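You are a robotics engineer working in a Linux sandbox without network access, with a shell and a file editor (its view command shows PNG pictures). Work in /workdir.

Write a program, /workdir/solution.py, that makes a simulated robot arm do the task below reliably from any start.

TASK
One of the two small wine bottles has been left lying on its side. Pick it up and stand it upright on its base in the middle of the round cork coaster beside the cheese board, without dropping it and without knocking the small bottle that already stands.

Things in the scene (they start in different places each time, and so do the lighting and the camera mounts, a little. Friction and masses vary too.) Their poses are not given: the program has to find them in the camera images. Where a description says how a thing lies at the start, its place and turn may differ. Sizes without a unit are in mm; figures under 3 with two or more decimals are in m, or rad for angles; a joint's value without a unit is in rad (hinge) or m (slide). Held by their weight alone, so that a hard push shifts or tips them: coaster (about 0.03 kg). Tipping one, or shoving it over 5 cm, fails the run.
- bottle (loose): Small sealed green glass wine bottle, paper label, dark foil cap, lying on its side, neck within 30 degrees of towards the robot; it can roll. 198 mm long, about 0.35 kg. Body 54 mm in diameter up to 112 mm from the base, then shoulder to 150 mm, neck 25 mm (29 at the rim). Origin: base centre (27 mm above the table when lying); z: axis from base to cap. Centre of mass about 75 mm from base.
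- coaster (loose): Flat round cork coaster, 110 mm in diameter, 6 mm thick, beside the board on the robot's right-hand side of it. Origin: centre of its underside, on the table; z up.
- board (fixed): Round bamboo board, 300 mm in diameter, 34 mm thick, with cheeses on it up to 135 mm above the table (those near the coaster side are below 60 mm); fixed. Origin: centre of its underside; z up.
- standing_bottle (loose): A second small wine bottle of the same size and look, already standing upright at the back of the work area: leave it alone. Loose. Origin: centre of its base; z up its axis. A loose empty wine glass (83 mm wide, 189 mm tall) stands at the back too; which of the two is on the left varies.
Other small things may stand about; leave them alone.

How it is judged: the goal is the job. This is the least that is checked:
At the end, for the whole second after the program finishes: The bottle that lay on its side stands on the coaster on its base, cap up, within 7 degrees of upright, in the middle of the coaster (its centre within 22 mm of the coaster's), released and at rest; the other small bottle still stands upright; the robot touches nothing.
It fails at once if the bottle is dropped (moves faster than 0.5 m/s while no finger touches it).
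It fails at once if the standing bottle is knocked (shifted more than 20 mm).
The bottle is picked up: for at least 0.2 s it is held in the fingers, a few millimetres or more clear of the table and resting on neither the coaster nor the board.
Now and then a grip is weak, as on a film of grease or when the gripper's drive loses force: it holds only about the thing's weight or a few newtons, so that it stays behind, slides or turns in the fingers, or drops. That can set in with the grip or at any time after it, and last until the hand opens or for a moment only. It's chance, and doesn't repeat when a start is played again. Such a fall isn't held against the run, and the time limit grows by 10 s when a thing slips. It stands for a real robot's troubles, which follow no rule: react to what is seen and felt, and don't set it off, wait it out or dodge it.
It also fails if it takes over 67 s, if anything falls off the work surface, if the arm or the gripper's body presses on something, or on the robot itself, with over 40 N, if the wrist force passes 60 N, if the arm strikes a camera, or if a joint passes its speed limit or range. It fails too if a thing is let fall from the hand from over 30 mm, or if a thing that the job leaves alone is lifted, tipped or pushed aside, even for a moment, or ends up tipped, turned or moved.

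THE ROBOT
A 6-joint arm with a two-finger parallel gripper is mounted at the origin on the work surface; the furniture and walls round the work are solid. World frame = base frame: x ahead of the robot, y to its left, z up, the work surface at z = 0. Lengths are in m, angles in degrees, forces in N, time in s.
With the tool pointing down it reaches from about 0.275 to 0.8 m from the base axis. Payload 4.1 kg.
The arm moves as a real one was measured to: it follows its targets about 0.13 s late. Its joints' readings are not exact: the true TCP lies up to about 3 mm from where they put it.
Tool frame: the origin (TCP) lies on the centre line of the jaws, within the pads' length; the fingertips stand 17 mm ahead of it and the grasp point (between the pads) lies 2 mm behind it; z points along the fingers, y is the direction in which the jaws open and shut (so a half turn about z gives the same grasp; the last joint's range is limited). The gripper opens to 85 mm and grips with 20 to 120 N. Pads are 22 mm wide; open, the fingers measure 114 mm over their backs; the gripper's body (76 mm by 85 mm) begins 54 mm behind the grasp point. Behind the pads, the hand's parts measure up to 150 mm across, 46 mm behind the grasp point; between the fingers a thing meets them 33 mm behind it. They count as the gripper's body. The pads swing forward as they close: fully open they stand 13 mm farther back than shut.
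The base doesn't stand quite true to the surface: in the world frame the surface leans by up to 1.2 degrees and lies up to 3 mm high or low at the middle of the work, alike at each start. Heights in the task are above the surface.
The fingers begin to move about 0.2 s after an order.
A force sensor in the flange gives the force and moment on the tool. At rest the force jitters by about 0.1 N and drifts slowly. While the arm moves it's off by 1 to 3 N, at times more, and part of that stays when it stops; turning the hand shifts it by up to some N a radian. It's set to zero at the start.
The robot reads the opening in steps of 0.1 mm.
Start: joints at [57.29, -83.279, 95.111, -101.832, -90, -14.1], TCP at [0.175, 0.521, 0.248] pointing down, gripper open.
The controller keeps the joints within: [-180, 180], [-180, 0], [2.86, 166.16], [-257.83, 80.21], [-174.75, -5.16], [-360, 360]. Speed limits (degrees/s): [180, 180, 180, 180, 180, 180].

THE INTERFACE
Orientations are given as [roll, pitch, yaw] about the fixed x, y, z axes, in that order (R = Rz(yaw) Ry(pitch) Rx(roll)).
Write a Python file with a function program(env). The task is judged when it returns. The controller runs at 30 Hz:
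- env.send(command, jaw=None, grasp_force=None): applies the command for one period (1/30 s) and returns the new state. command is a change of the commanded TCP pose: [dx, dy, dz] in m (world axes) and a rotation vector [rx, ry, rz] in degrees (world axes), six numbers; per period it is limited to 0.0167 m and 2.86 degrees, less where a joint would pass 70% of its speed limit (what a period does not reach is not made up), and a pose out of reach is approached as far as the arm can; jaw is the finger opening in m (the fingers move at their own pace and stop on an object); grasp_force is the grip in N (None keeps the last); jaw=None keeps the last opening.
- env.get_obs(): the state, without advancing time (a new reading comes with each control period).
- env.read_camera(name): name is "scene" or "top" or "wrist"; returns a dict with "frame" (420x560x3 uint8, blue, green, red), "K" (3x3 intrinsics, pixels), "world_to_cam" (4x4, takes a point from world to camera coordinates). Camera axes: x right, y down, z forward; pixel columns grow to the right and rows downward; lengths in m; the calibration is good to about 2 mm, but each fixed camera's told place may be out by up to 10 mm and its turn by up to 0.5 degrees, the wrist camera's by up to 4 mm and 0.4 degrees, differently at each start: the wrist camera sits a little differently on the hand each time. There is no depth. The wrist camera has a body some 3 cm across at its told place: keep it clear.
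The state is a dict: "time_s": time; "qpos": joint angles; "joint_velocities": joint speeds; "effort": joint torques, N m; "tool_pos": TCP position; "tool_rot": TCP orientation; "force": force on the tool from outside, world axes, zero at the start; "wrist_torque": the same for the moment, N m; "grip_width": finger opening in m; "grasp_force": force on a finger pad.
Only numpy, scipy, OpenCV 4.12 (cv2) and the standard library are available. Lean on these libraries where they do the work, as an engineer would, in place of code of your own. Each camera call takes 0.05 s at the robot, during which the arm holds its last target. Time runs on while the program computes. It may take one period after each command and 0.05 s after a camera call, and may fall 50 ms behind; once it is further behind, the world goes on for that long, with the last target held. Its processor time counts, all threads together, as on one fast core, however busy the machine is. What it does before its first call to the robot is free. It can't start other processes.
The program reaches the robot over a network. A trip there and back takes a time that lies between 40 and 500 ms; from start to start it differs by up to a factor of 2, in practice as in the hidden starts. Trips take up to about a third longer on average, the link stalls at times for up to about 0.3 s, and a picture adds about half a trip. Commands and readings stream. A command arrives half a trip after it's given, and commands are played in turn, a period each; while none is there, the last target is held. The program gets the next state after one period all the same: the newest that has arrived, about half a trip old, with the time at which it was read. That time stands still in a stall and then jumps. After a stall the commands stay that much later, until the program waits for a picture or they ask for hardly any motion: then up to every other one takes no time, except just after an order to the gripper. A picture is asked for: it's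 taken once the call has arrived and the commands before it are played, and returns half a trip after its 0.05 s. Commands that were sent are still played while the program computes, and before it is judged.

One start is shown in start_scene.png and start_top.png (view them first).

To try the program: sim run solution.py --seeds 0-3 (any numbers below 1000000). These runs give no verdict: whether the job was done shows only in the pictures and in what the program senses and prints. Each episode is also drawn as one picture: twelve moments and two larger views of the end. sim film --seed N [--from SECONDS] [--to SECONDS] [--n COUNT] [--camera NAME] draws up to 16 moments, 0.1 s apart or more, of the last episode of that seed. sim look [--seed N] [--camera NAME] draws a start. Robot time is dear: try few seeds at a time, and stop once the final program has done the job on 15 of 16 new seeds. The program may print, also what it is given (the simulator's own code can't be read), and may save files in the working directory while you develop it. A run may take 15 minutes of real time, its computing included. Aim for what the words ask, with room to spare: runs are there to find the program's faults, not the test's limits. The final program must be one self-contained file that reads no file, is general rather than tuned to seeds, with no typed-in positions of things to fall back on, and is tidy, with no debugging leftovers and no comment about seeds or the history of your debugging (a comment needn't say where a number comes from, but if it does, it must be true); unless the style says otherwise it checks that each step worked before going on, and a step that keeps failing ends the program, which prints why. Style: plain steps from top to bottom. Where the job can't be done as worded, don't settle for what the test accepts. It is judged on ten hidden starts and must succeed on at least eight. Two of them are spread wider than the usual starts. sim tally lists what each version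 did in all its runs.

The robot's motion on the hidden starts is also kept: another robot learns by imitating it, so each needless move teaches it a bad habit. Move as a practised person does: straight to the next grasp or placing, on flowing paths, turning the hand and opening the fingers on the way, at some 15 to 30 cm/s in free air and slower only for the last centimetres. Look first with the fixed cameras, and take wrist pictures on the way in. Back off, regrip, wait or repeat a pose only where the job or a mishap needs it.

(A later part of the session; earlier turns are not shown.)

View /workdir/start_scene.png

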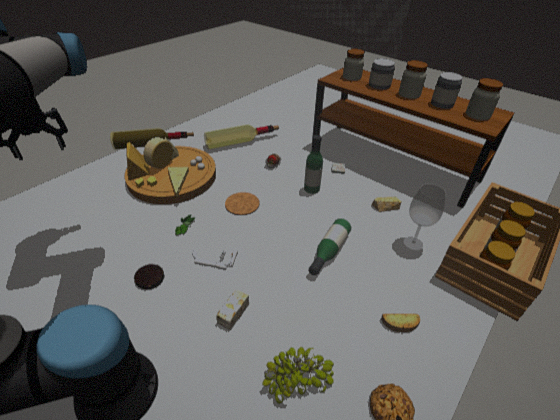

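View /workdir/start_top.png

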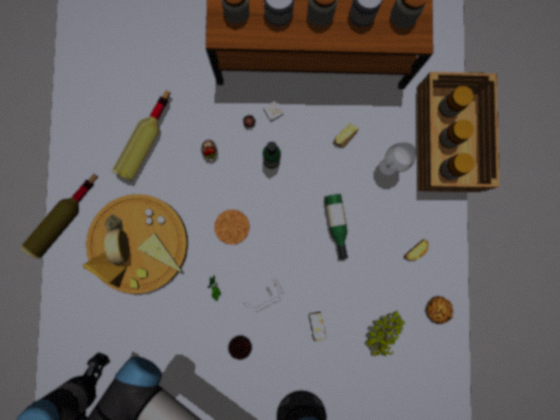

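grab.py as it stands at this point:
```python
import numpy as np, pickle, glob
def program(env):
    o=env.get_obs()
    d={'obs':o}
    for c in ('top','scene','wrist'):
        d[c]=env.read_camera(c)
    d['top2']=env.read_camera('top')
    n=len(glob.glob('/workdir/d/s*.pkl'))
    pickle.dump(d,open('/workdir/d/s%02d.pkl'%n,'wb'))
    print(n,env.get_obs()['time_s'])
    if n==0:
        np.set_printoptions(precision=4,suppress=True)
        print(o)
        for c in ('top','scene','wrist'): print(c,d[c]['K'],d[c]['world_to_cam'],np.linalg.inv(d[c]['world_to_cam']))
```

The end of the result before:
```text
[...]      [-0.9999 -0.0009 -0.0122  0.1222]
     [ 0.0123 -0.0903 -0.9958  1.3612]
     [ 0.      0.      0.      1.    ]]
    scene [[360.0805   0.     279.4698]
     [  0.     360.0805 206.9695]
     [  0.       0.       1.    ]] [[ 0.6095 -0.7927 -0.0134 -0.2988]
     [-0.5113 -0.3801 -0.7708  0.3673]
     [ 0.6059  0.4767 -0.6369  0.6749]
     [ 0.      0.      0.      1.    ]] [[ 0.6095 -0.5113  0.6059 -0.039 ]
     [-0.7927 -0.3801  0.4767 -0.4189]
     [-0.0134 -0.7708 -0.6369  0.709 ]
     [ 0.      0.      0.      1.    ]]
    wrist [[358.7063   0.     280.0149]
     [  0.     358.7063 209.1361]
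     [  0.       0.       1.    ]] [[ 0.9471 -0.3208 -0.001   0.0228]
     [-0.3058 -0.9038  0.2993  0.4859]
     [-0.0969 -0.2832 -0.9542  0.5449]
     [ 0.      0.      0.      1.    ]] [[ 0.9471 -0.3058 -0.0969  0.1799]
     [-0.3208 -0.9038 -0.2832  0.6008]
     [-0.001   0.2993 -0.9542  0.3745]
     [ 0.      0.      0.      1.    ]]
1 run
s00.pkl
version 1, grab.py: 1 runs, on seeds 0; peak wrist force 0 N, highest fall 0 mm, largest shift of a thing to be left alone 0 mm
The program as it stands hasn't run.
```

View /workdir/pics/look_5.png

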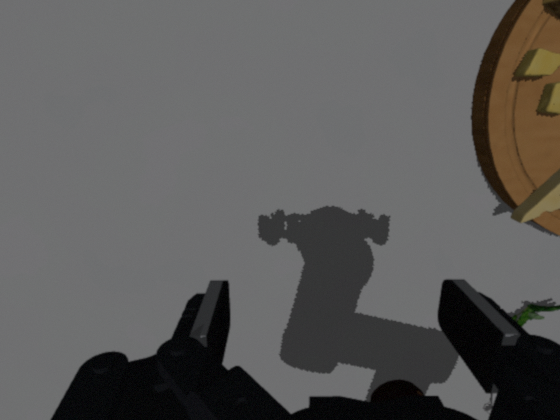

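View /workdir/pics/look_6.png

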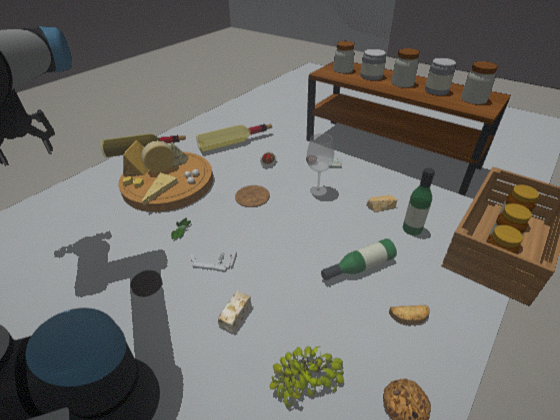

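```bash
cd /workdir; sim run grab.py --seeds 1-15 | grep -A1 printed | grep -v -e printed -e '--'; cat > m.py <<'E'
import pickle,glob,cv2,numpy as np
D=[pickle.load(open(f,'rb')) for f in sorted(glob.glob('d/s*.pkl'))]
for c in ('top','scene'):
  for k in (0,1):
    im=[d[c]['frame'] for d in D[k*8:k*8+8]]; im.append(im[0]*0)
    cv2.imwrite(f'pics/m_{c}{k}.png',np.vstack([np.hstack(im[i*3:i*3+3]) for i in range(3)]))
np.set_printoptions(precision=3,suppress=True)
for d in D: print([np.linalg.inv(d[c]['world_to_cam'])[:3,3] for c in ('top','scene','wrist')])
E
python m.py
```

View /workdir/pics/m_top0.png

View /workdir/pics/m_top1.png

View /workdir/pics/m_scene0.png

```text
    3 0.675
    1 0.75
    2 0.8167
    4 0.7167
    5 1.0333
    6 0.8083
    7 0.9
    8 0.775
    10 0.675
    9 0.7167
    11 0.8417
    12 0.6833
    13 0.9583
    14 1.0583
    15 1.025
[array([0.497, 0.122, 1.361]), array([-0.039, -0.419,  0.709]), array([0.18 , 0.601, 0.374])]
[array([0.481, 0.104, 1.387]), array([-0.045, -0.416,  0.714]), array([0.18 , 0.601, 0.374])]
[array([0.496, 0.104, 1.381]), array([-0.034, -0.403,  0.718]), array([0.18 , 0.601, 0.374])]
[array([0.492, 0.113, 1.354]), array([-0.021, -0.399,  0.708]), array([0.18 , 0.601, 0.374])]
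[array([0.495, 0.11 , 1.349]), array([-0.028, -0.394,  0.733]), array([0.18 , 0.601, 0.374])]
[array([0.47 , 0.11 , 1.379]), array([-0.03 , -0.389,  0.708]), array([0.18 , 0.601, 0.374])]
[array([0.476, 0.093, 1.383]), array([-0.021, -0.387,  0.734]), array([0.18 , 0.601, 0.374])]
[array([0.492, 0.12 , 1.351]), array([-0.054, -0.409,  0.703]), array([0.18 , 0.601, 0.374])]
[array([0.469, 0.115, 1.375]), array([-0.052, -0.397,  0.726]), array([0.18 , 0.601, 0.374])]
[array([0.483, 0.104, 1.385]), array([-0.052, -0.394,  0.706]), array([0.18 , 0.601, 0.374])]
[array([0.471, 0.108, 1.379]), array([-0.045, -0.385,  0.707]), array([0.18 , 0.601, 0.374])]
[array([0.47 , 0.108, 1.353]), array([-0.053, -0.394,  0.726]), array([0.18 , 0.601, 0.374])]
[array([0.473, 0.103, 1.383]), array([-0.024, -0.4  ,  0.721]), array([0.18 , 0.601, 0.374])]
[array([0.494, 0.097, 1.364]), array([-0.036, -0.398,  0.709]), array([0.18 , 0.601, 0.374])]
[array([0.47 , 0.109, 1.353]), array([-0.035, -0.4  ,  0.705]), array([0.18 , 0.601, 0.374])]
[array([0.476, 0.094, 1.354]), array([-0.059, -0.405,  0.701]), array([0.18 , 0.601, 0.374])]
```

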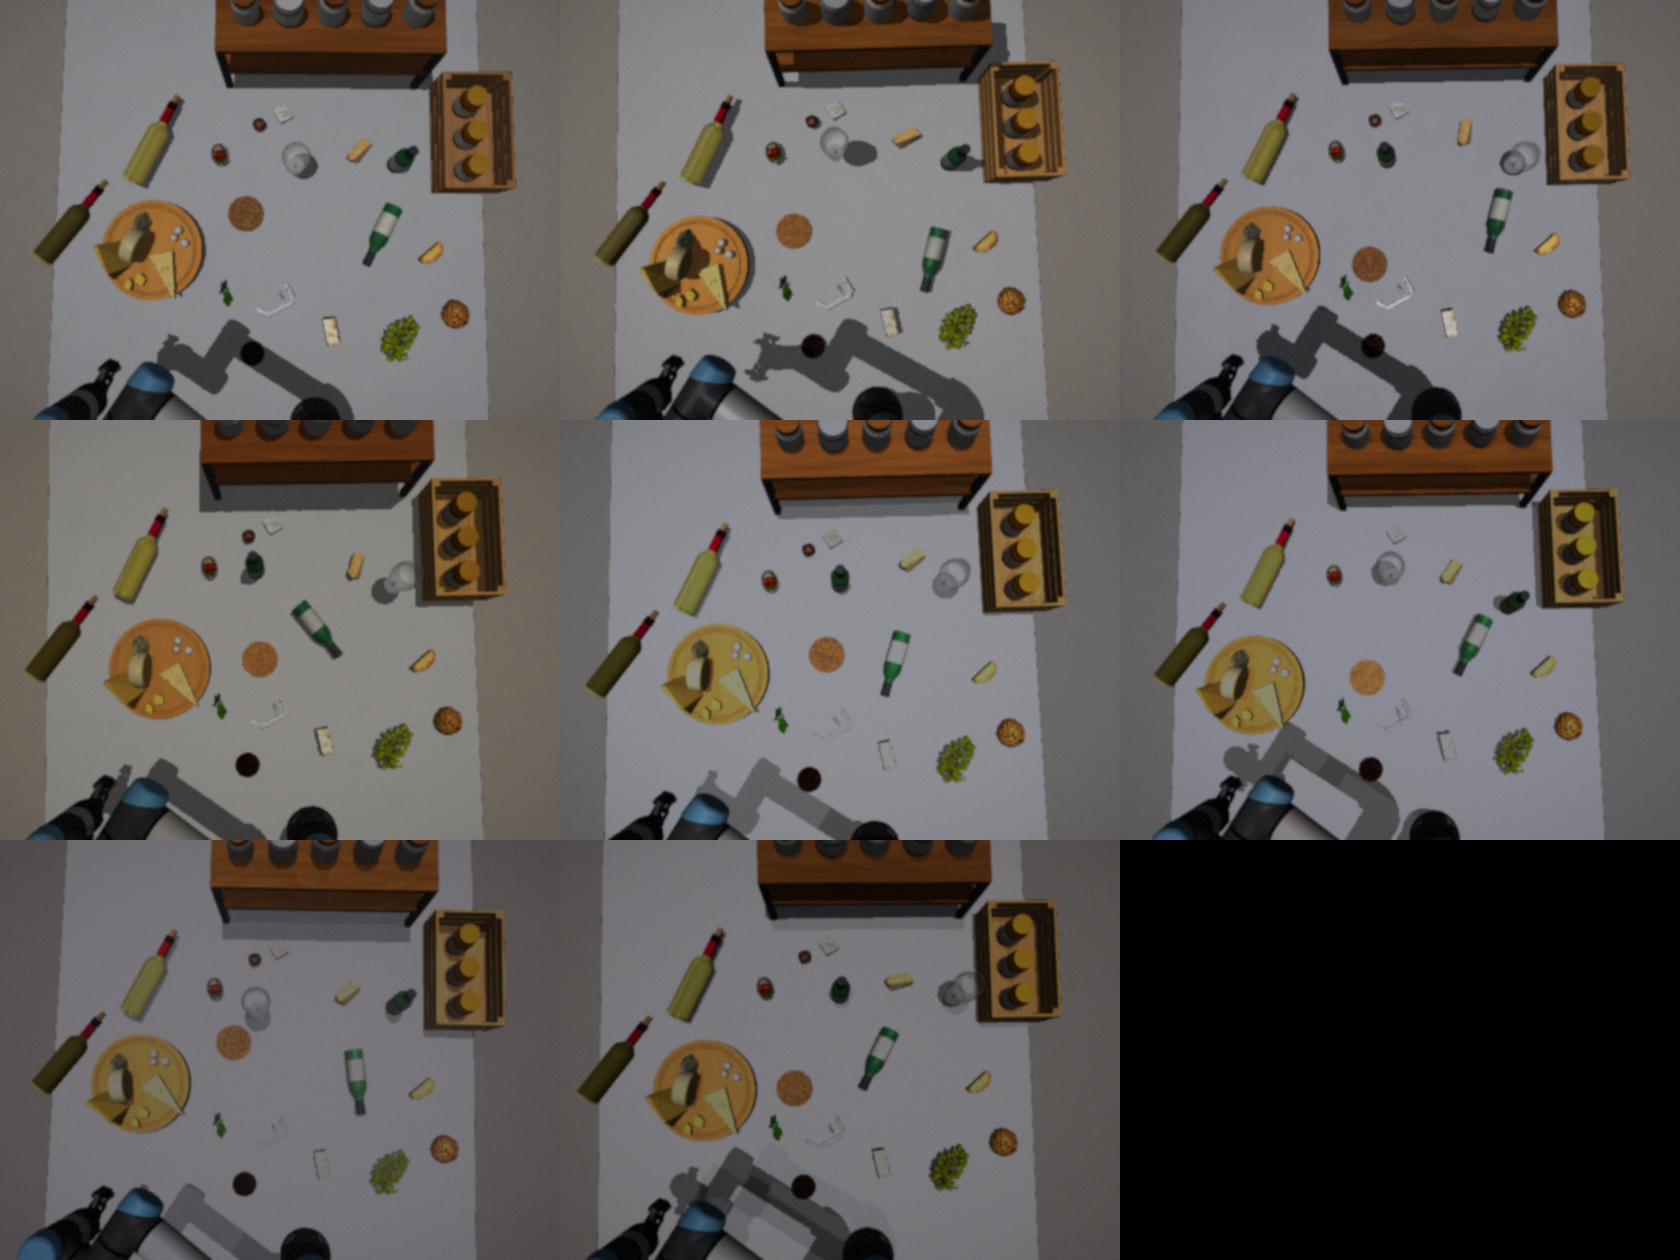

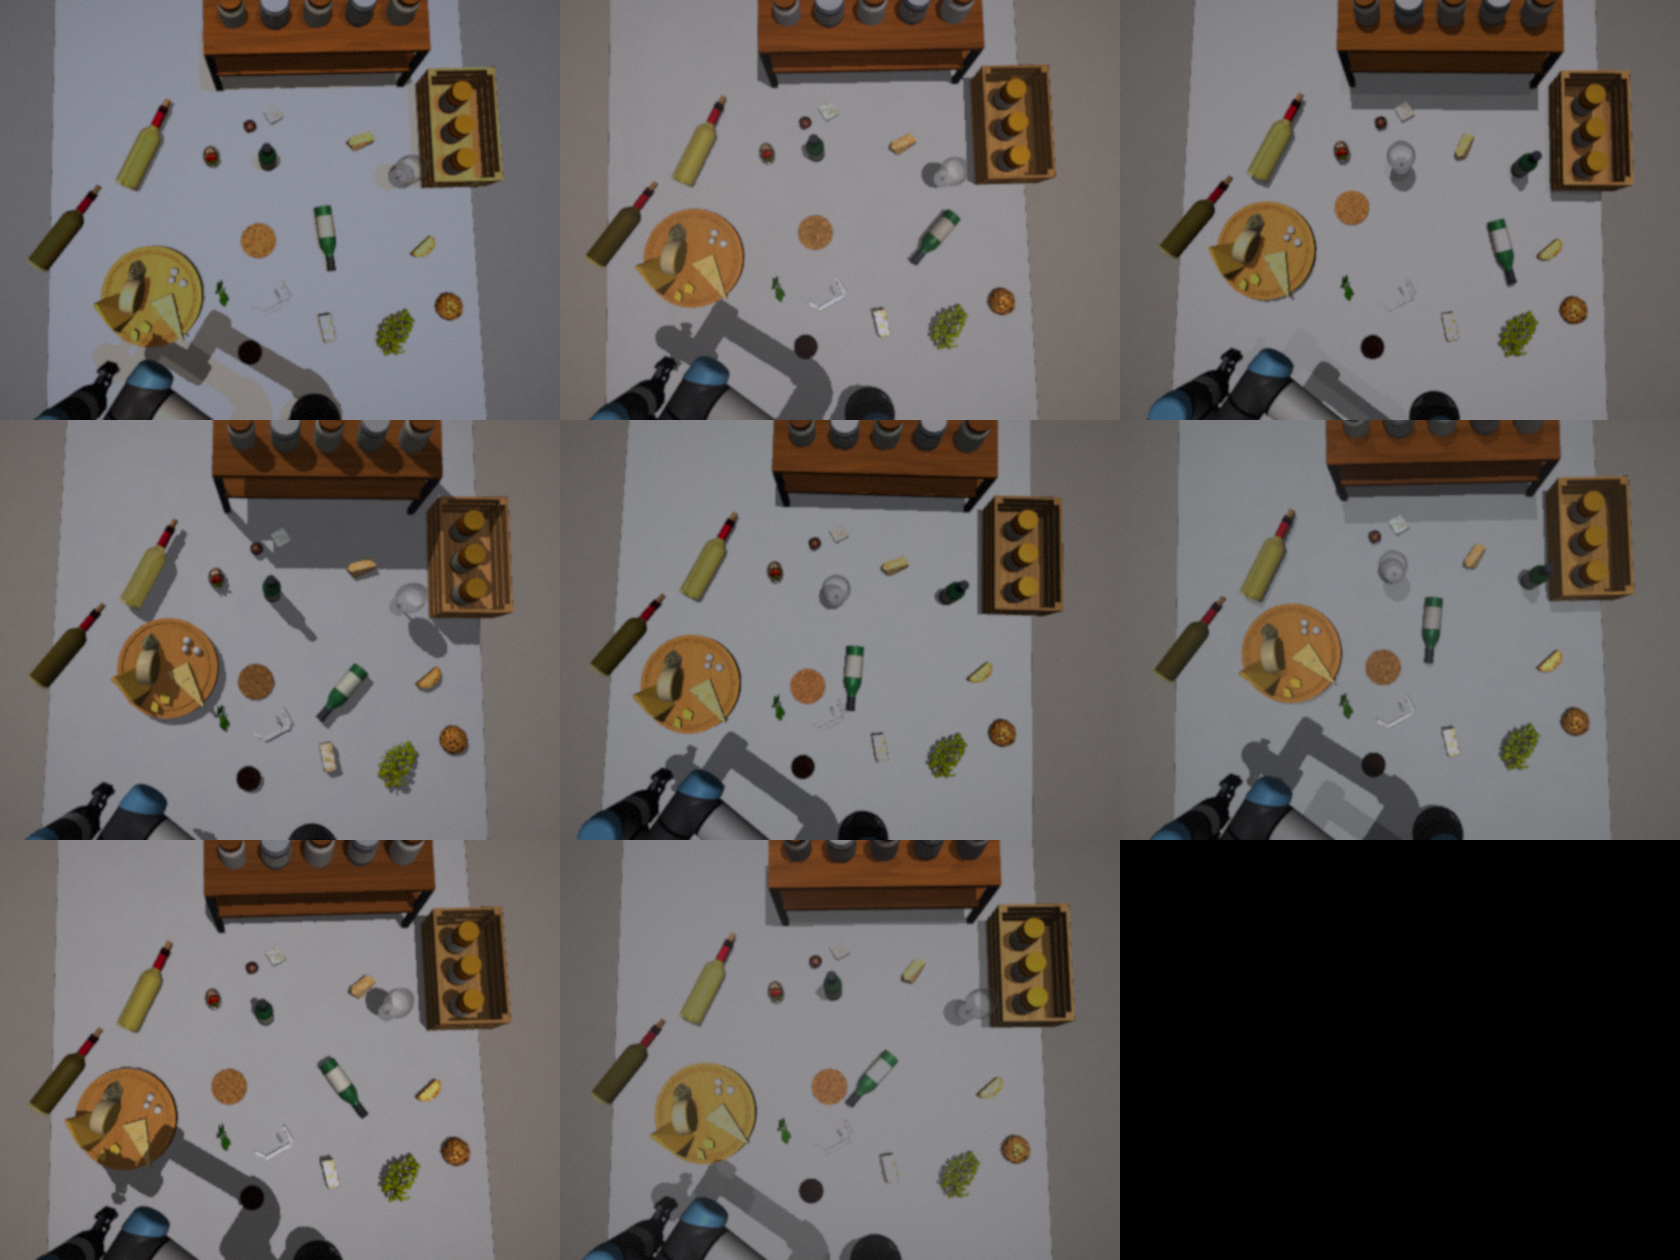

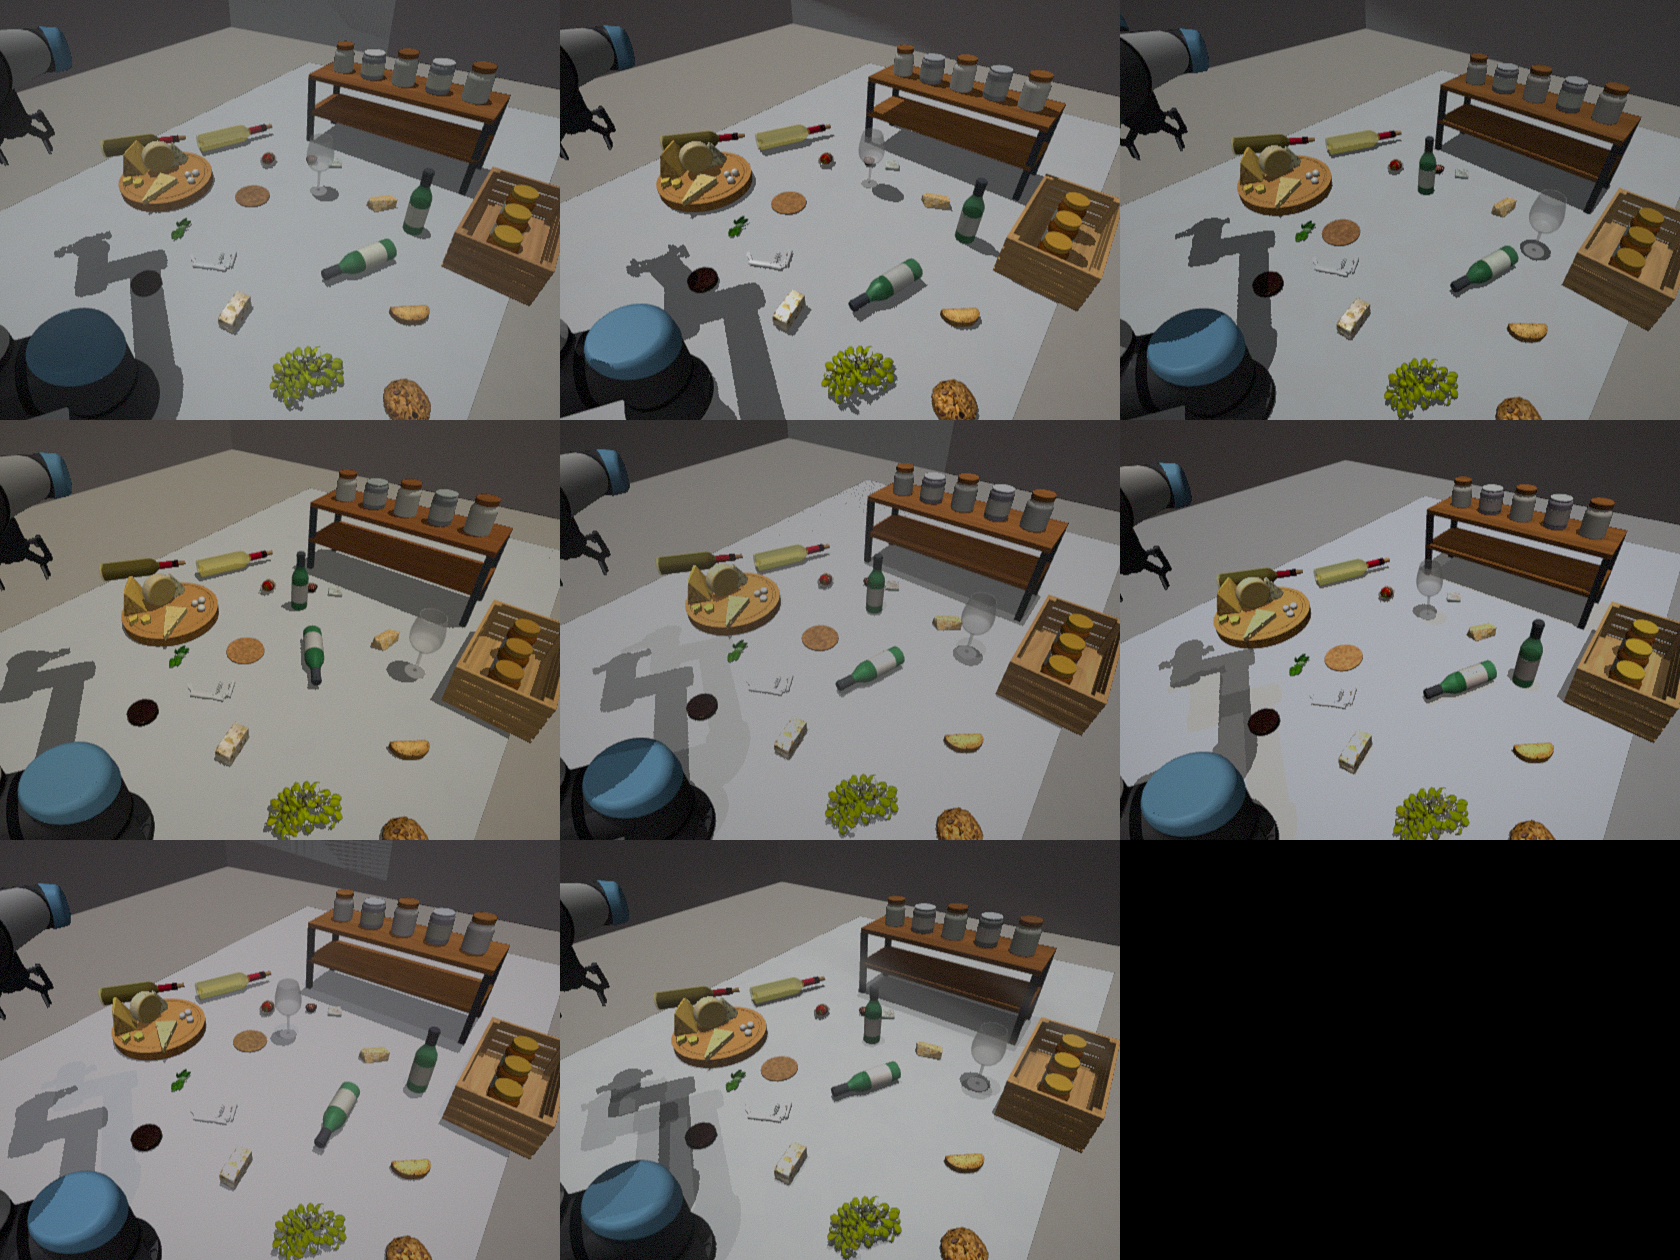

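```bash
cd /workdir; cat > z.py <<'E'
import pickle,glob,cv2,numpy as np
D=[pickle.load(open(f,'rb')) for f in sorted(glob.glob('d/s*.pkl'))]
rows=[]
for i in (0,6,11,15):
    a=D[i]['top']['frame'][120:300,200:440]; b=D[i]['scene']['frame'][120:300,220:460]
    rows.append(np.hstack([cv2.resize(x,None,fx=3,fy=3,interpolation=cv2.INTER_CUBIC) for x in (a,b)]))
cv2.imwrite('pics/z.png',np.vstack(rows))
from scipy.spatial.transform import Rotation as Ro
np.set_printoptions(precision=4,suppress=True)
for d in D[:4]:
    o=d['obs'];T=np.eye(4);T[:3,:3]=Ro.from_euler('xyz',o['tool_rot'],degrees=True).as_matrix();T[:3,3]=o['tool_pos']
    print(np.linalg.inv(T)@np.linalg.inv(d['wrist']['world_to_cam']),d['wrist']['K'].ravel())
cv2.imwrite('pics/z2.png',np.vstack([np.hstack([cv2.convertScaleAbs(D[i*3+j]['wrist']['frame'],alpha=1.6) for j in range(3)]) for i in range(2)]))
E
python z.py
```

View /workdir/pics/z.png

View /workdir/pics/z2.png

```text
[[-0.0018 -0.9542 -0.2993  0.0768]
 [ 1.     -0.0014 -0.0015 -0.0213]
 [ 0.001  -0.2993  0.9542 -0.1262]
 [ 0.      0.      0.      1.    ]] [358.7063   0.     280.0149   0.     358.7063 209.1361   0.       0.
   1.    ]
[[-0.0018 -0.9542 -0.2993  0.0768]
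 [ 1.     -0.0014 -0.0015 -0.0212]
 [ 0.001  -0.2993  0.9542 -0.1262]
 [ 0.      0.      0.      1.    ]] [358.7063   0.     280.0149   0.     358.7063 209.1361   0.       0.
   1.    ]
[[-0.0018 -0.9542 -0.2993  0.0768]
 [ 1.     -0.0014 -0.0014 -0.0213]
 [ 0.001  -0.2993  0.9542 -0.1262]
 [ 0.      0.      0.      1.    ]] [358.7063   0.     280.0149   0.     358.7063 209.1361   0.       0.
   1.    ]
[[-0.0018 -0.9541 -0.2993  0.0768]
 [ 1.     -0.0014 -0.0015 -0.0213]
 [ 0.001  -0.2993  0.9541 -0.1262]
 [ 0.      0.      0.      1.    ]] [358.7063   0.     280.0149   0.     358.7063 209.1361   0.       0.
   1.    ]
```

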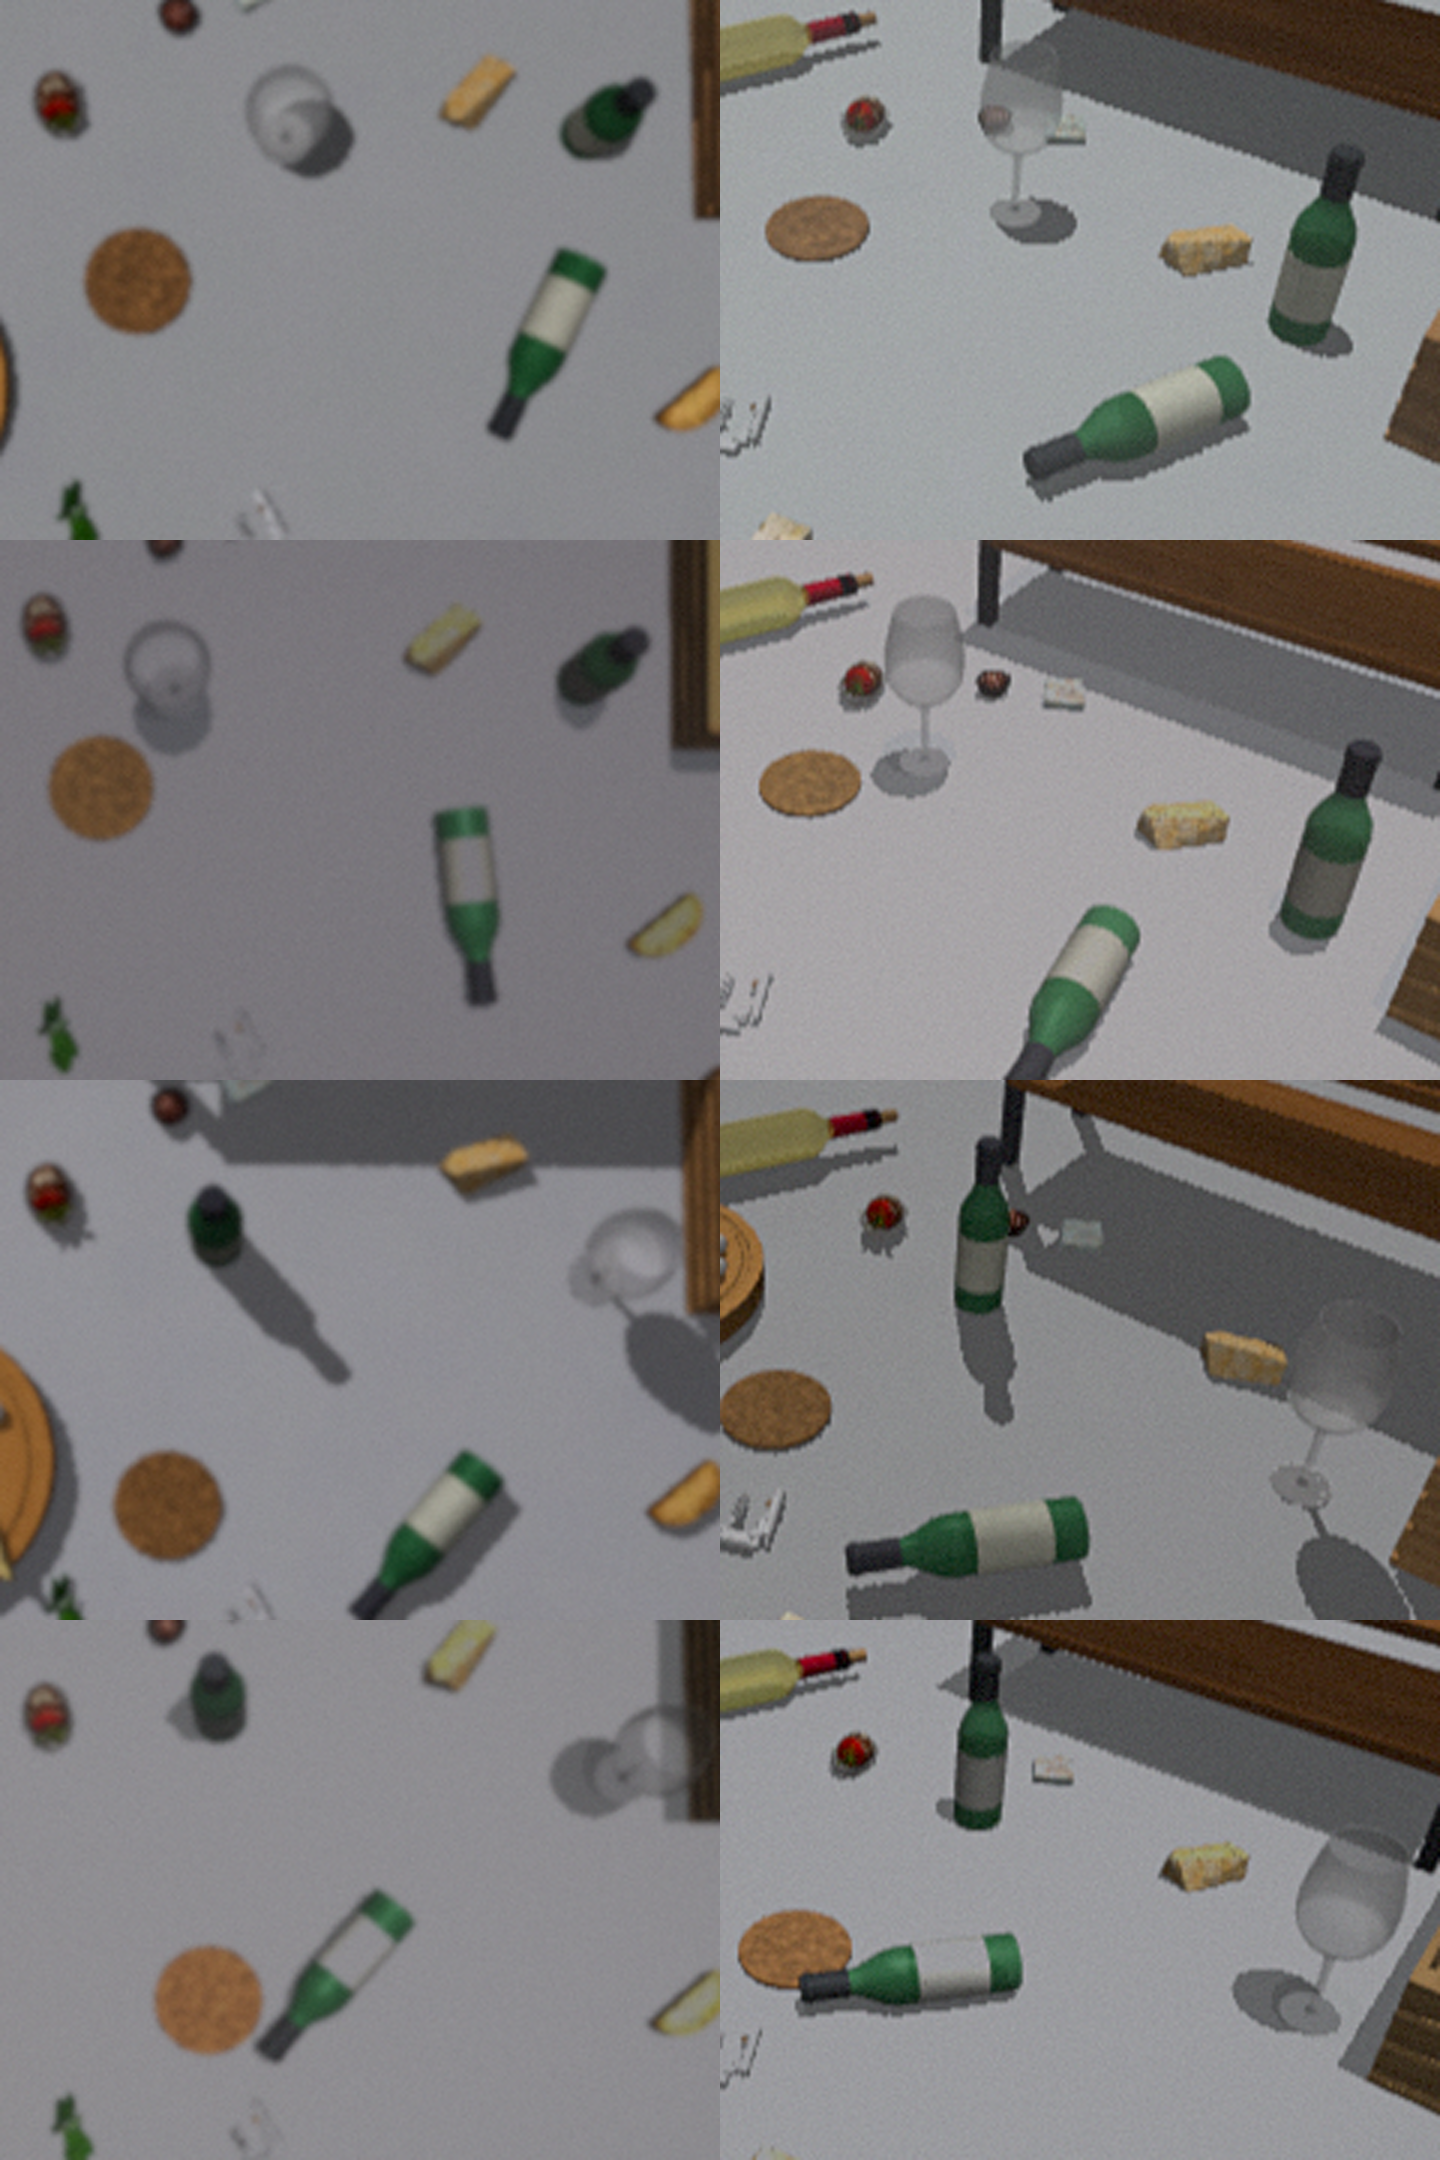

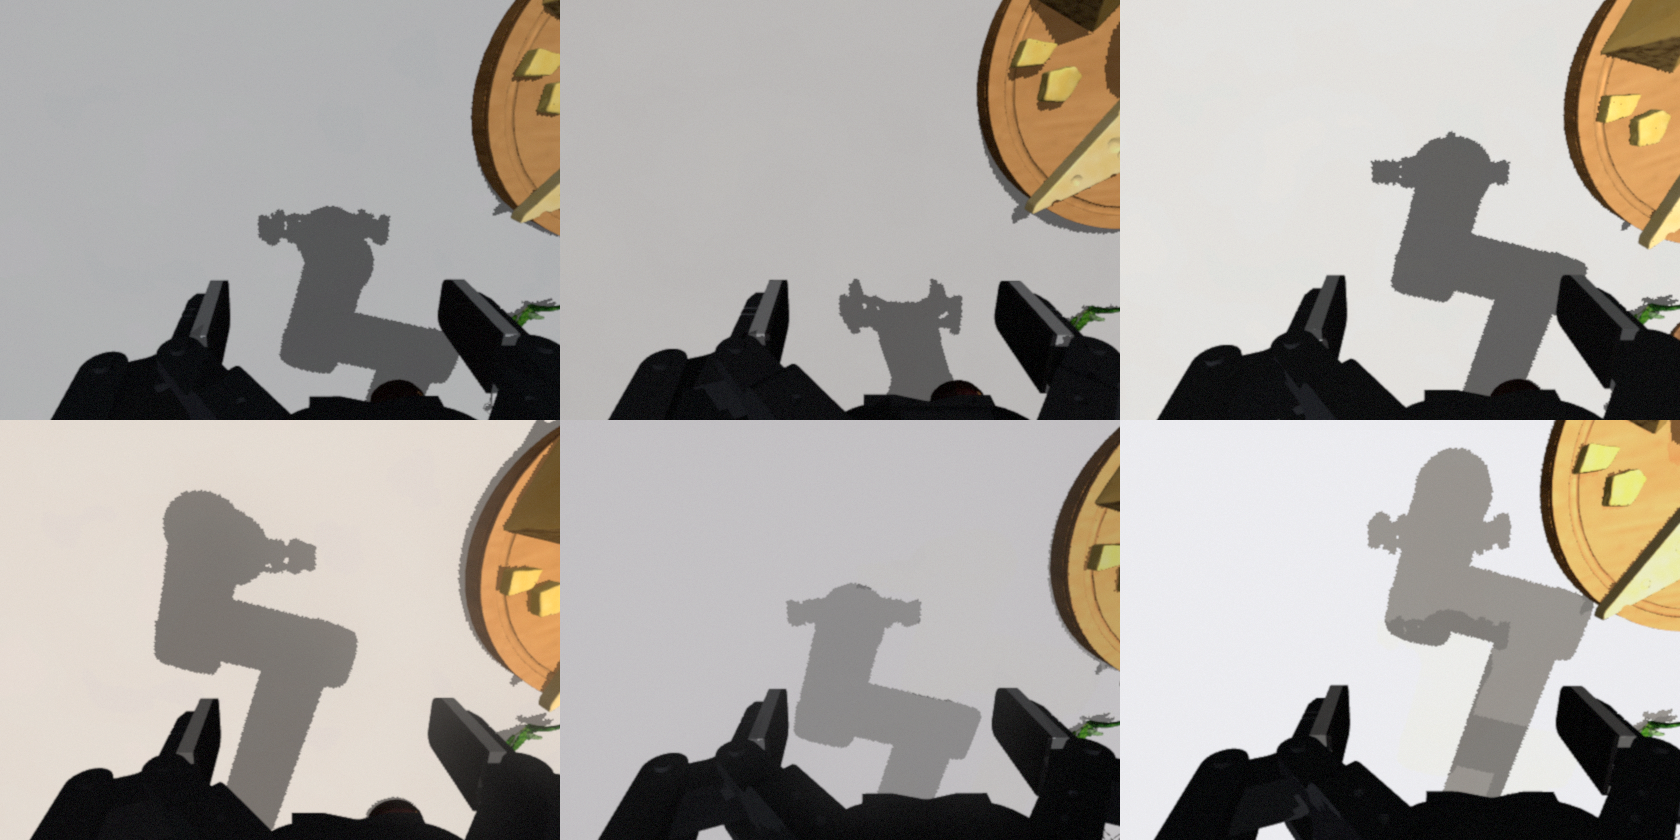

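```bash
cd /workdir; cat > c.py <<'E'
import pickle,glob,cv2,numpy as np
D=[pickle.load(open(f,'rb')) for f in sorted(glob.glob('d/s*.pkl'))]
rows=[]
for i in (0,6,8,11):
  r=[]
  for c in ('top','scene'):
    f=cv2.GaussianBlur(D[i][c]['frame'].astype(np.float32),(0,0),0.8)
    w=np.median(f[100:340:4,140:440:4].reshape(-1,3),0); print(w)
    f=f/w
    b,g,rr=cv2.split(f)
    gi=(g-np.maximum(rr,b))/(g+0.1); oi=(rr-b)/(rr+0.1)
    r.append(np.dstack([np.clip(1-f.max(2)*1.5,0,1),np.clip(gi*2.5,0,1),np.clip(oi*1.5,0,1)])*255)
  rows.append(np.hstack(r))
cv2.imwrite('pics/z.png',np.vstack(rows).astype(np.uint8))
E
python c.py
```

View /workdir/pics/z.png

```text
[141.07631 137.68576 137.38397]
[163.6828  162.02765 158.62494]
[122.01071  116.75418  119.828705]
[164.33542 162.03308 164.97853]
[156.40189 143.52368 140.19069]
[168.01126 173.45685 169.42429]
[144.46736 139.02132 140.13394]
[137.28717 135.94128 135.90561]
```

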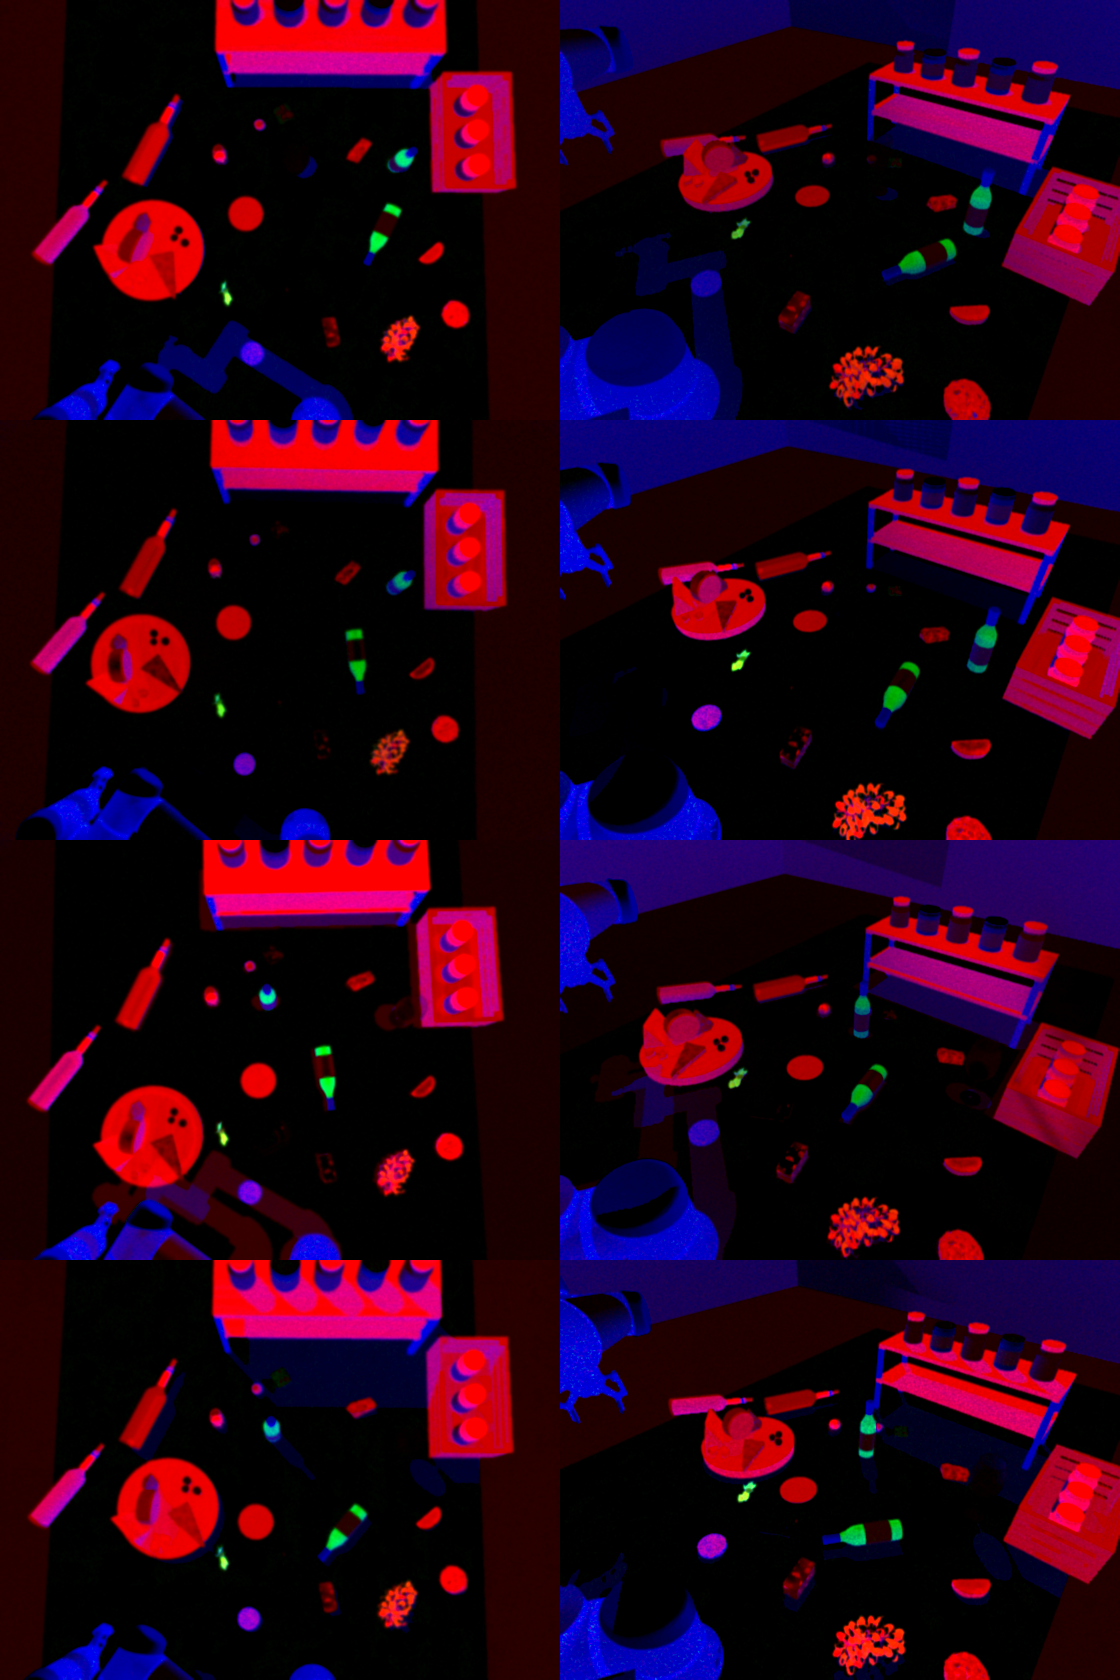

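```bash
cd /workdir; cat > see.py <<'E'
import cv2
import numpy as np
from scipy.interpolate import BSpline
from scipy.ndimage import map_coordinates
from scipy.optimize import least_squares
from scipy.spatial.transform import Rotation

UP = np.array([0.0, 0.0, 1.0])
RADIUS = 0.027
LENGTH = 0.198
LABEL = (0.026, 0.096)
CAP = 0.152
PROFILE = np.array([[0, .027], [.112, .027], [.125, .0245], [.138, .018], [.150, .0125], [.198, .0125]])
COASTER_RADIUS = 0.055
COASTER_HEIGHT = 0.006

def unit(v):
    return v / np.linalg.norm(v, axis=-1, keepdims=True)

def heading(angle):
    return np.stack([np.cos(angle), np.sin(angle), np.zeros_like(angle)], axis=-1)

class View:
    def __init__(self, shot):
        self.K, self.T = shot["K"], shot["world_to_cam"]
        self.eye = -self.T[:3, :3].T @ self.T[:3, 3]
        image = cv2.GaussianBlur(shot["frame"], (0, 0), 0.8).astype(np.float32)
        sample = image[::6, ::6].reshape(-1, 3)
        grey = sample[np.ptp(sample, axis=1) < 0.25 * sample.max(axis=1)]
        grey = grey[grey[:, 1] >= np.percentile(grey[:, 1], 60)]
        b, g, r = cv2.split(image / np.median(grey, axis=0))
        self.green = ((g - np.maximum(r, b)) / (g + 0.1) > 0.14).astype(np.uint8)
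        self.cork = (((r - b) / (r + 0.1) > 0.25) & (r > 1.08 * g)).astype(np.uint8)
        self.dark = (np.maximum(g, r) < 0.62).astype(np.uint8) & (1 - self.green)

    def project(self, points):
        p = (points @ self.T[:3, :3].T + self.T[:3, 3]) @ self.K.T
        return p[..., :2] / np.maximum(p[..., 2:], 1e-3)

    def on_level(self, pixels, z):
        rays = np.c_[pixels, np.ones(len(pixels))] @ np.linalg.inv(self.K).T @ self.T[:3, :3]
        return self.eye + rays * ((z - self.eye[2]) / rays[:, 2:])

    def sample(self, image, points, outside=0.0):
        uv = self.project(points)
        return map_coordinates(image, [uv[..., 1], uv[..., 0]], output=float, order=1, cval=outside)

def edge_distance(mask):
    inside = cv2.distanceTransform(mask, cv2.DIST_L2, 5)
    outside = cv2.distanceTransform(1 - mask, cv2.DIST_L2, 5)
    return cv2.GaussianBlur(outside - inside + mask - 0.5, (0, 0), 1.0)

def green_edges(base, axis, eye):
    along = (eye - base) @ axis
    front = eye - base - along * axis
    gap = np.linalg.norm(front)
    front = front / gap
    side = np.cross(axis, front)
    s = np.r_[np.linspace(0.003, LABEL[0] - 0.003, 5), np.linspace(LABEL[1] + 0.003, CAP - 0.006, 9)]
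    r = np.interp(s, *PROFILE.T)
    slope = (np.interp(s + 0.002, *PROFILE.T) - np.interp(s - 0.002, *PROFILE.T)) / 0.004
    graze = np.arccos(np.clip((r + slope * (along - s)) / gap, -1, 1))
    arc = np.linspace(-0.85, 0.85, 9) * np.arccos(min(RADIUS / gap, 1))
    s = np.r_[s, s, np.repeat([0, *LABEL], 9), np.full(3, CAP)]
    angle = np.r_[graze, -graze, arc + np.pi * (along < 0), arc, arc, arc[2::2][:3]]
    r = np.interp(s, *PROFILE.T)[:, None]
    return base + s[:, None] * axis + r * (np.cos(angle)[:, None] * front + np.sin(angle)[:, None] * side)

def fit_bottle(view, pose_of, start, scales):
    field = edge_distance(view.green)
    def misfit(x):
        return view.sample(field, green_edges(*pose_of(x), view.eye), 30.0)
    x = np.array(start, float)
    for scale in scales:
        x = least_squares(misfit, x, loss="cauchy", f_scale=scale, x_scale="jac", max_nfev=12, ftol=1e-3).x
    return x, np.mean(np.abs(misfit(x)) < 1.5 * scales[-1])

def lying_pose(x, z=RADIUS):
    axis = heading(x[2])
    return np.array([x[0], x[1], z]) - 0.075 * axis, axis

def standing_pose(x, z=0.0):
    return np.array([x[0], x[1], z]), UP

def likeness(view, bases, axes):
    def stretch(image, a, b):
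        s = np.linspace(a, b, 5)
        centre = bases[:, None] + s[:, None] * axes[:, None]
        front = view.eye - centre
        front = unit(front - np.sum(front * axes[:, None], -1, keepdims=True) * axes[:, None])
        return view.sample(image, centre + np.interp(s, *PROFILE.T)[:, None] * front).mean(axis=1)
    return (stretch(view.green, 0.004, 0.022) + stretch(view.green, 0.102, 0.142)
            + stretch(view.dark, 0.160, 0.192) - stretch(view.green, 0.035, 0.088)) / 3

def find_bottles(view, upright):
    _, _, stats, centres = cv2.connectedComponentsWithStats(view.green)
    centres = centres[1:][stats[1:, cv2.CC_STAT_AREA] > 25]
    found = []
    for shoulder in view.on_level(centres, 0.12 if upright else RADIUS):
        if upright:
            offsets = np.mgrid[-0.02:0.021:0.005, -0.02:0.021:0.005].reshape(2, -1).T
            guesses, pose_of = shoulder[:2] + offsets, standing_pose
            bases = np.c_[guesses, np.zeros(len(guesses))]; axes=np.tile(UP,(len(bases),1))
        else:
            yaws = np.radians(np.arange(0, 360, 4.0))
            axes = heading(yaws)
            bases = shoulder - 0.118 * axes
            guesses, pose_of = np.c_[(bases + 0.075 * axes)[:, :2], yaws], lying_pose
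        score = likeness(view, bases, axes)
        if score.max() > 0.7:
            x, q = fit_bottle(view, pose_of, guesses[score.argmax()], (2.0, 1.0))
            found.append((q, score.max(), x))
    return sorted(found, key=lambda f: -f[0])

def find_coaster(view):
    best=[]
    mask = cv2.morphologyEx(view.cork, cv2.MORPH_OPEN, np.ones((3, 3), np.uint8))
    for contour in cv2.findContours(mask, cv2.RETR_EXTERNAL, cv2.CHAIN_APPROX_NONE)[0]:
        if len(contour) < 50: continue
        rim = view.on_level(contour[:, 0], COASTER_HEIGHT)[:, :2]
        centre, r = cv2.minEnclosingCircle(rim.astype(np.float32))
        d=np.linalg.norm(rim-centre,axis=1)
        best.append((np.mean(np.abs(d-COASTER_RADIUS)<0.005),np.array(centre),d.mean()))
    return sorted(best,key=lambda f:-f[0])[:2]
E
cat > t1.py <<'E'
import pickle,glob,time
from see import *
np.set_printoptions(precision=3,suppress=True,linewidth=200,legacy='1.25')
D=[pickle.load(open(f,'rb')) for f in sorted(glob.glob('d/s*.pkl'))]
for i,d in enumerate(D):
    t=time.process_time()
    a,b=View(d['top']),View(d['scene'])
    f=lambda L:[tuple(np.round(x,3) for x in l) for l in L]
    print(i,'lie',f(find_bottles(a,0)),f(find_bottles(b,0)),'\n  stand',f(find_bottles(b,1)),'\n  coaster',f(find_coaster(a)),f(find_coaster(b))[0],round(time.process_time()-t,3))
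E
OMP_NUM_THREADS=1 python t1.py
```

```text
0 lie [(0.983, 1.0, array([ 0.58 , -0.204,  2.673]))] [(0.914, 0.921, array([ 0.581, -0.204,  2.671]))] 
  stand [(0.845, 1.0, array([ 0.785, -0.25 ]))] 
  coaster [(1.0, array([0.628, 0.215]), 0.052), (0.096, array([0.608, 0.747]), 0.09)] (0.909, array([0.623, 0.213]), 0.052) 0.068
1 lie [(0.983, 1.0, array([ 0.482, -0.186,  2.855]))] [(0.931, 0.908, array([ 0.471, -0.178,  2.879]))] 
  stand [(0.845, 1.0, array([ 0.758, -0.243]))] 
  coaster [(1.0, array([0.564, 0.244]), 0.053), (0.093, array([0.609, 0.752]), 0.091)] (1.0, array([0.547, 0.245]), 0.053) 0.052
2 lie [(1.0, 1.0, array([ 0.6  , -0.211,  2.875]))] [(0.914, 0.81, array([ 0.601, -0.197,  2.887]))] 
  stand [(0.793, 0.982, array([0.775, 0.144]))] 
  coaster [(1.0, array([0.45 , 0.189]), 0.052), (0.096, array([0.6  , 0.741]), 0.091)] (1.0, array([0.444, 0.192]), 0.052) 0.053
3 lie [(0.966, 1.0, array([ 0.613, -0.007,  3.8  ]))] [] 
  stand [(0.897, 1.0, array([0.801, 0.158]))] 
  coaster [(1.0, array([0.513, 0.159]), 0.053), (0.086, array([0.591, 0.757]), 0.091)] (1.0, array([0.52 , 0.143]), 0.053) 0.041
4 lie [(0.983, 1.0, array([ 0.55 , -0.075,  2.816]))] [(0.931, 0.936, array([ 0.557, -0.075,  2.836]))] 
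  stand [(0.793, 0.975, array([0.789, 0.089]))] 
  coaster [(1.0, array([0.565, 0.131]), 0.053), (0.13, array([0.549, 0.809]), 0.035)] (1.0, array([0.565, 0.128]), 0.052) 0.047
5 lie [(0.983, 1.0, array([ 0.591, -0.136,  2.651]))] [(0.948, 0.951, array([ 0.598, -0.135,  2.684]))] 
  stand [(0.862, 1.0, array([ 0.707, -0.246]))] 
  coaster [(1.0, array([0.481, 0.198]), 0.053), (0.231, array([0.926, 0.447]), 0.042)] (1.0, array([0.478, 0.192]), 0.053) 0.054
6 lie [(1.0, 1.0, array([ 0.544, -0.152,  3.278]))] [(0.879, 0.732, array([ 0.554, -0.137,  3.282]))] 
  stand [(0.776, 1.0, array([ 0.779, -0.258]))] 
  coaster [(1.0, array([0.636, 0.232]), 0.052), (0.082, array([0.575, 0.742]), 0.071)] (0.961, array([0.641, 0.245]), 0.053) 0.056
7 lie [(0.983, 1.0, array([ 0.602, -0.048,  2.664]))] [(0.672, 0.933, array([ 0.594, -0.046,  2.703]))] 
  stand [(0.431, 0.907, array([0.775, 0.07 ])), (0.397, 0.723, array([ 0.585, -0.017]))] 
  coaster [(1.0, array([0.5  , 0.211]), 0.052), (0.231, array([0.94 , 0.458]), 0.036)] (0.941, array([0.488, 0.208]), 0.052) 0.066
8 lie [(0.983, 1.0, array([ 0.56 , -0.056,  3.249]))] [(0.724, 0.725, array([ 0.573, -0.051,  3.269]))] 
  stand [(0.379, 0.833, array([0.795, 0.123]))] 
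  coaster [(1.0, array([0.538, 0.152]), 0.053), (0.081, array([0.597, 0.735]), 0.08)] (1.0, array([0.545, 0.151]), 0.053) 0.048
9 lie [(0.879, 1.0, array([ 0.537, -0.224,  2.417]))] [(0.862, 1.0, array([ 0.549, -0.222,  2.399]))] 
  stand [(0.534, 0.975, array([0.818, 0.156]))] 
  coaster [(1.0, array([0.551, 0.156]), 0.052), (0.089, array([0.583, 0.762]), 0.082)] (1.0, array([0.559, 0.159]), 0.053) 0.051
10 lie [(0.966, 1.0, array([ 0.526, -0.198,  3.391]))] [(0.879, 0.787, array([ 0.518, -0.195,  3.398]))] 
  stand [(0.845, 1.0, array([ 0.763, -0.256]))] 
  coaster [(1.0, array([0.64 , 0.266]), 0.053), (0.227, array([0.949, 0.458]), 0.036)] (1.0, array([0.626, 0.27 ]), 0.054) 0.05
11 lie [(1.0, 1.0, array([ 0.46 , -0.098,  2.442]))] [(1.0, 1.0, array([ 0.462, -0.099,  2.468])), (0.5, 0.779, array([0.769, 0.136, 3.716]))] 
  stand [(0.828, 1.0, array([0.748, 0.123]))] 
  coaster [(1.0, array([0.476, 0.17 ]), 0.052), (0.088, array([0.839, 0.489]), 0.076)] (1.0, array([0.473, 0.162]), 0.053) 0.059
12 lie [(0.983, 1.0, array([0.499, 0.05 , 3.093]))] [(0.948, 0.888, array([0.499, 0.039, 3.105]))] 
  stand [(0.828, 1.0, array([ 0.749, -0.25 ]))] 
  coaster [(1.0, array([0.449, 0.191]), 0.053), (0.238, array([0.935, 0.458]), 0.039)] (0.989, array([0.445, 0.173]), 0.053) 0.053
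13 lie [(0.879, 1.0, array([0.635, 0.01 , 3.037]))] [(0.897, 0.859, array([0.629, 0.007, 3.047]))] 
  stand [(0.948, 1.0, array([ 0.762, -0.298]))] 
  coaster [(1.0, array([0.504, 0.162]), 0.052), (0.119, array([0.849, 0.515]), 0.077)] (1.0, array([0.491, 0.155]), 0.054) 0.051
14 lie [(0.983, 0.974, array([ 0.534, -0.076,  3.729]))] [] 
  stand [(0.448, 0.947, array([0.748, 0.154]))] 
  coaster [(1.0, array([0.53 , 0.262]), 0.053), (0.078, array([0.592, 0.753]), 0.09)] (0.976, array([0.529, 0.263]), 0.053) 0.046
15 lie [(0.897, 1.0, array([ 0.546, -0.   ,  2.419]))] [(1.0, 1.0, array([ 0.546, -0.009,  2.432]))] 
  stand [(0.897, 1.0, array([0.808, 0.117]))] 
  coaster [(1.0, array([0.511, 0.139]), 0.053), (0.112, array([0.577, 0.755]), 0.067)] (0.848, array([0.509, 0.126]), 0.052) 0.052
```

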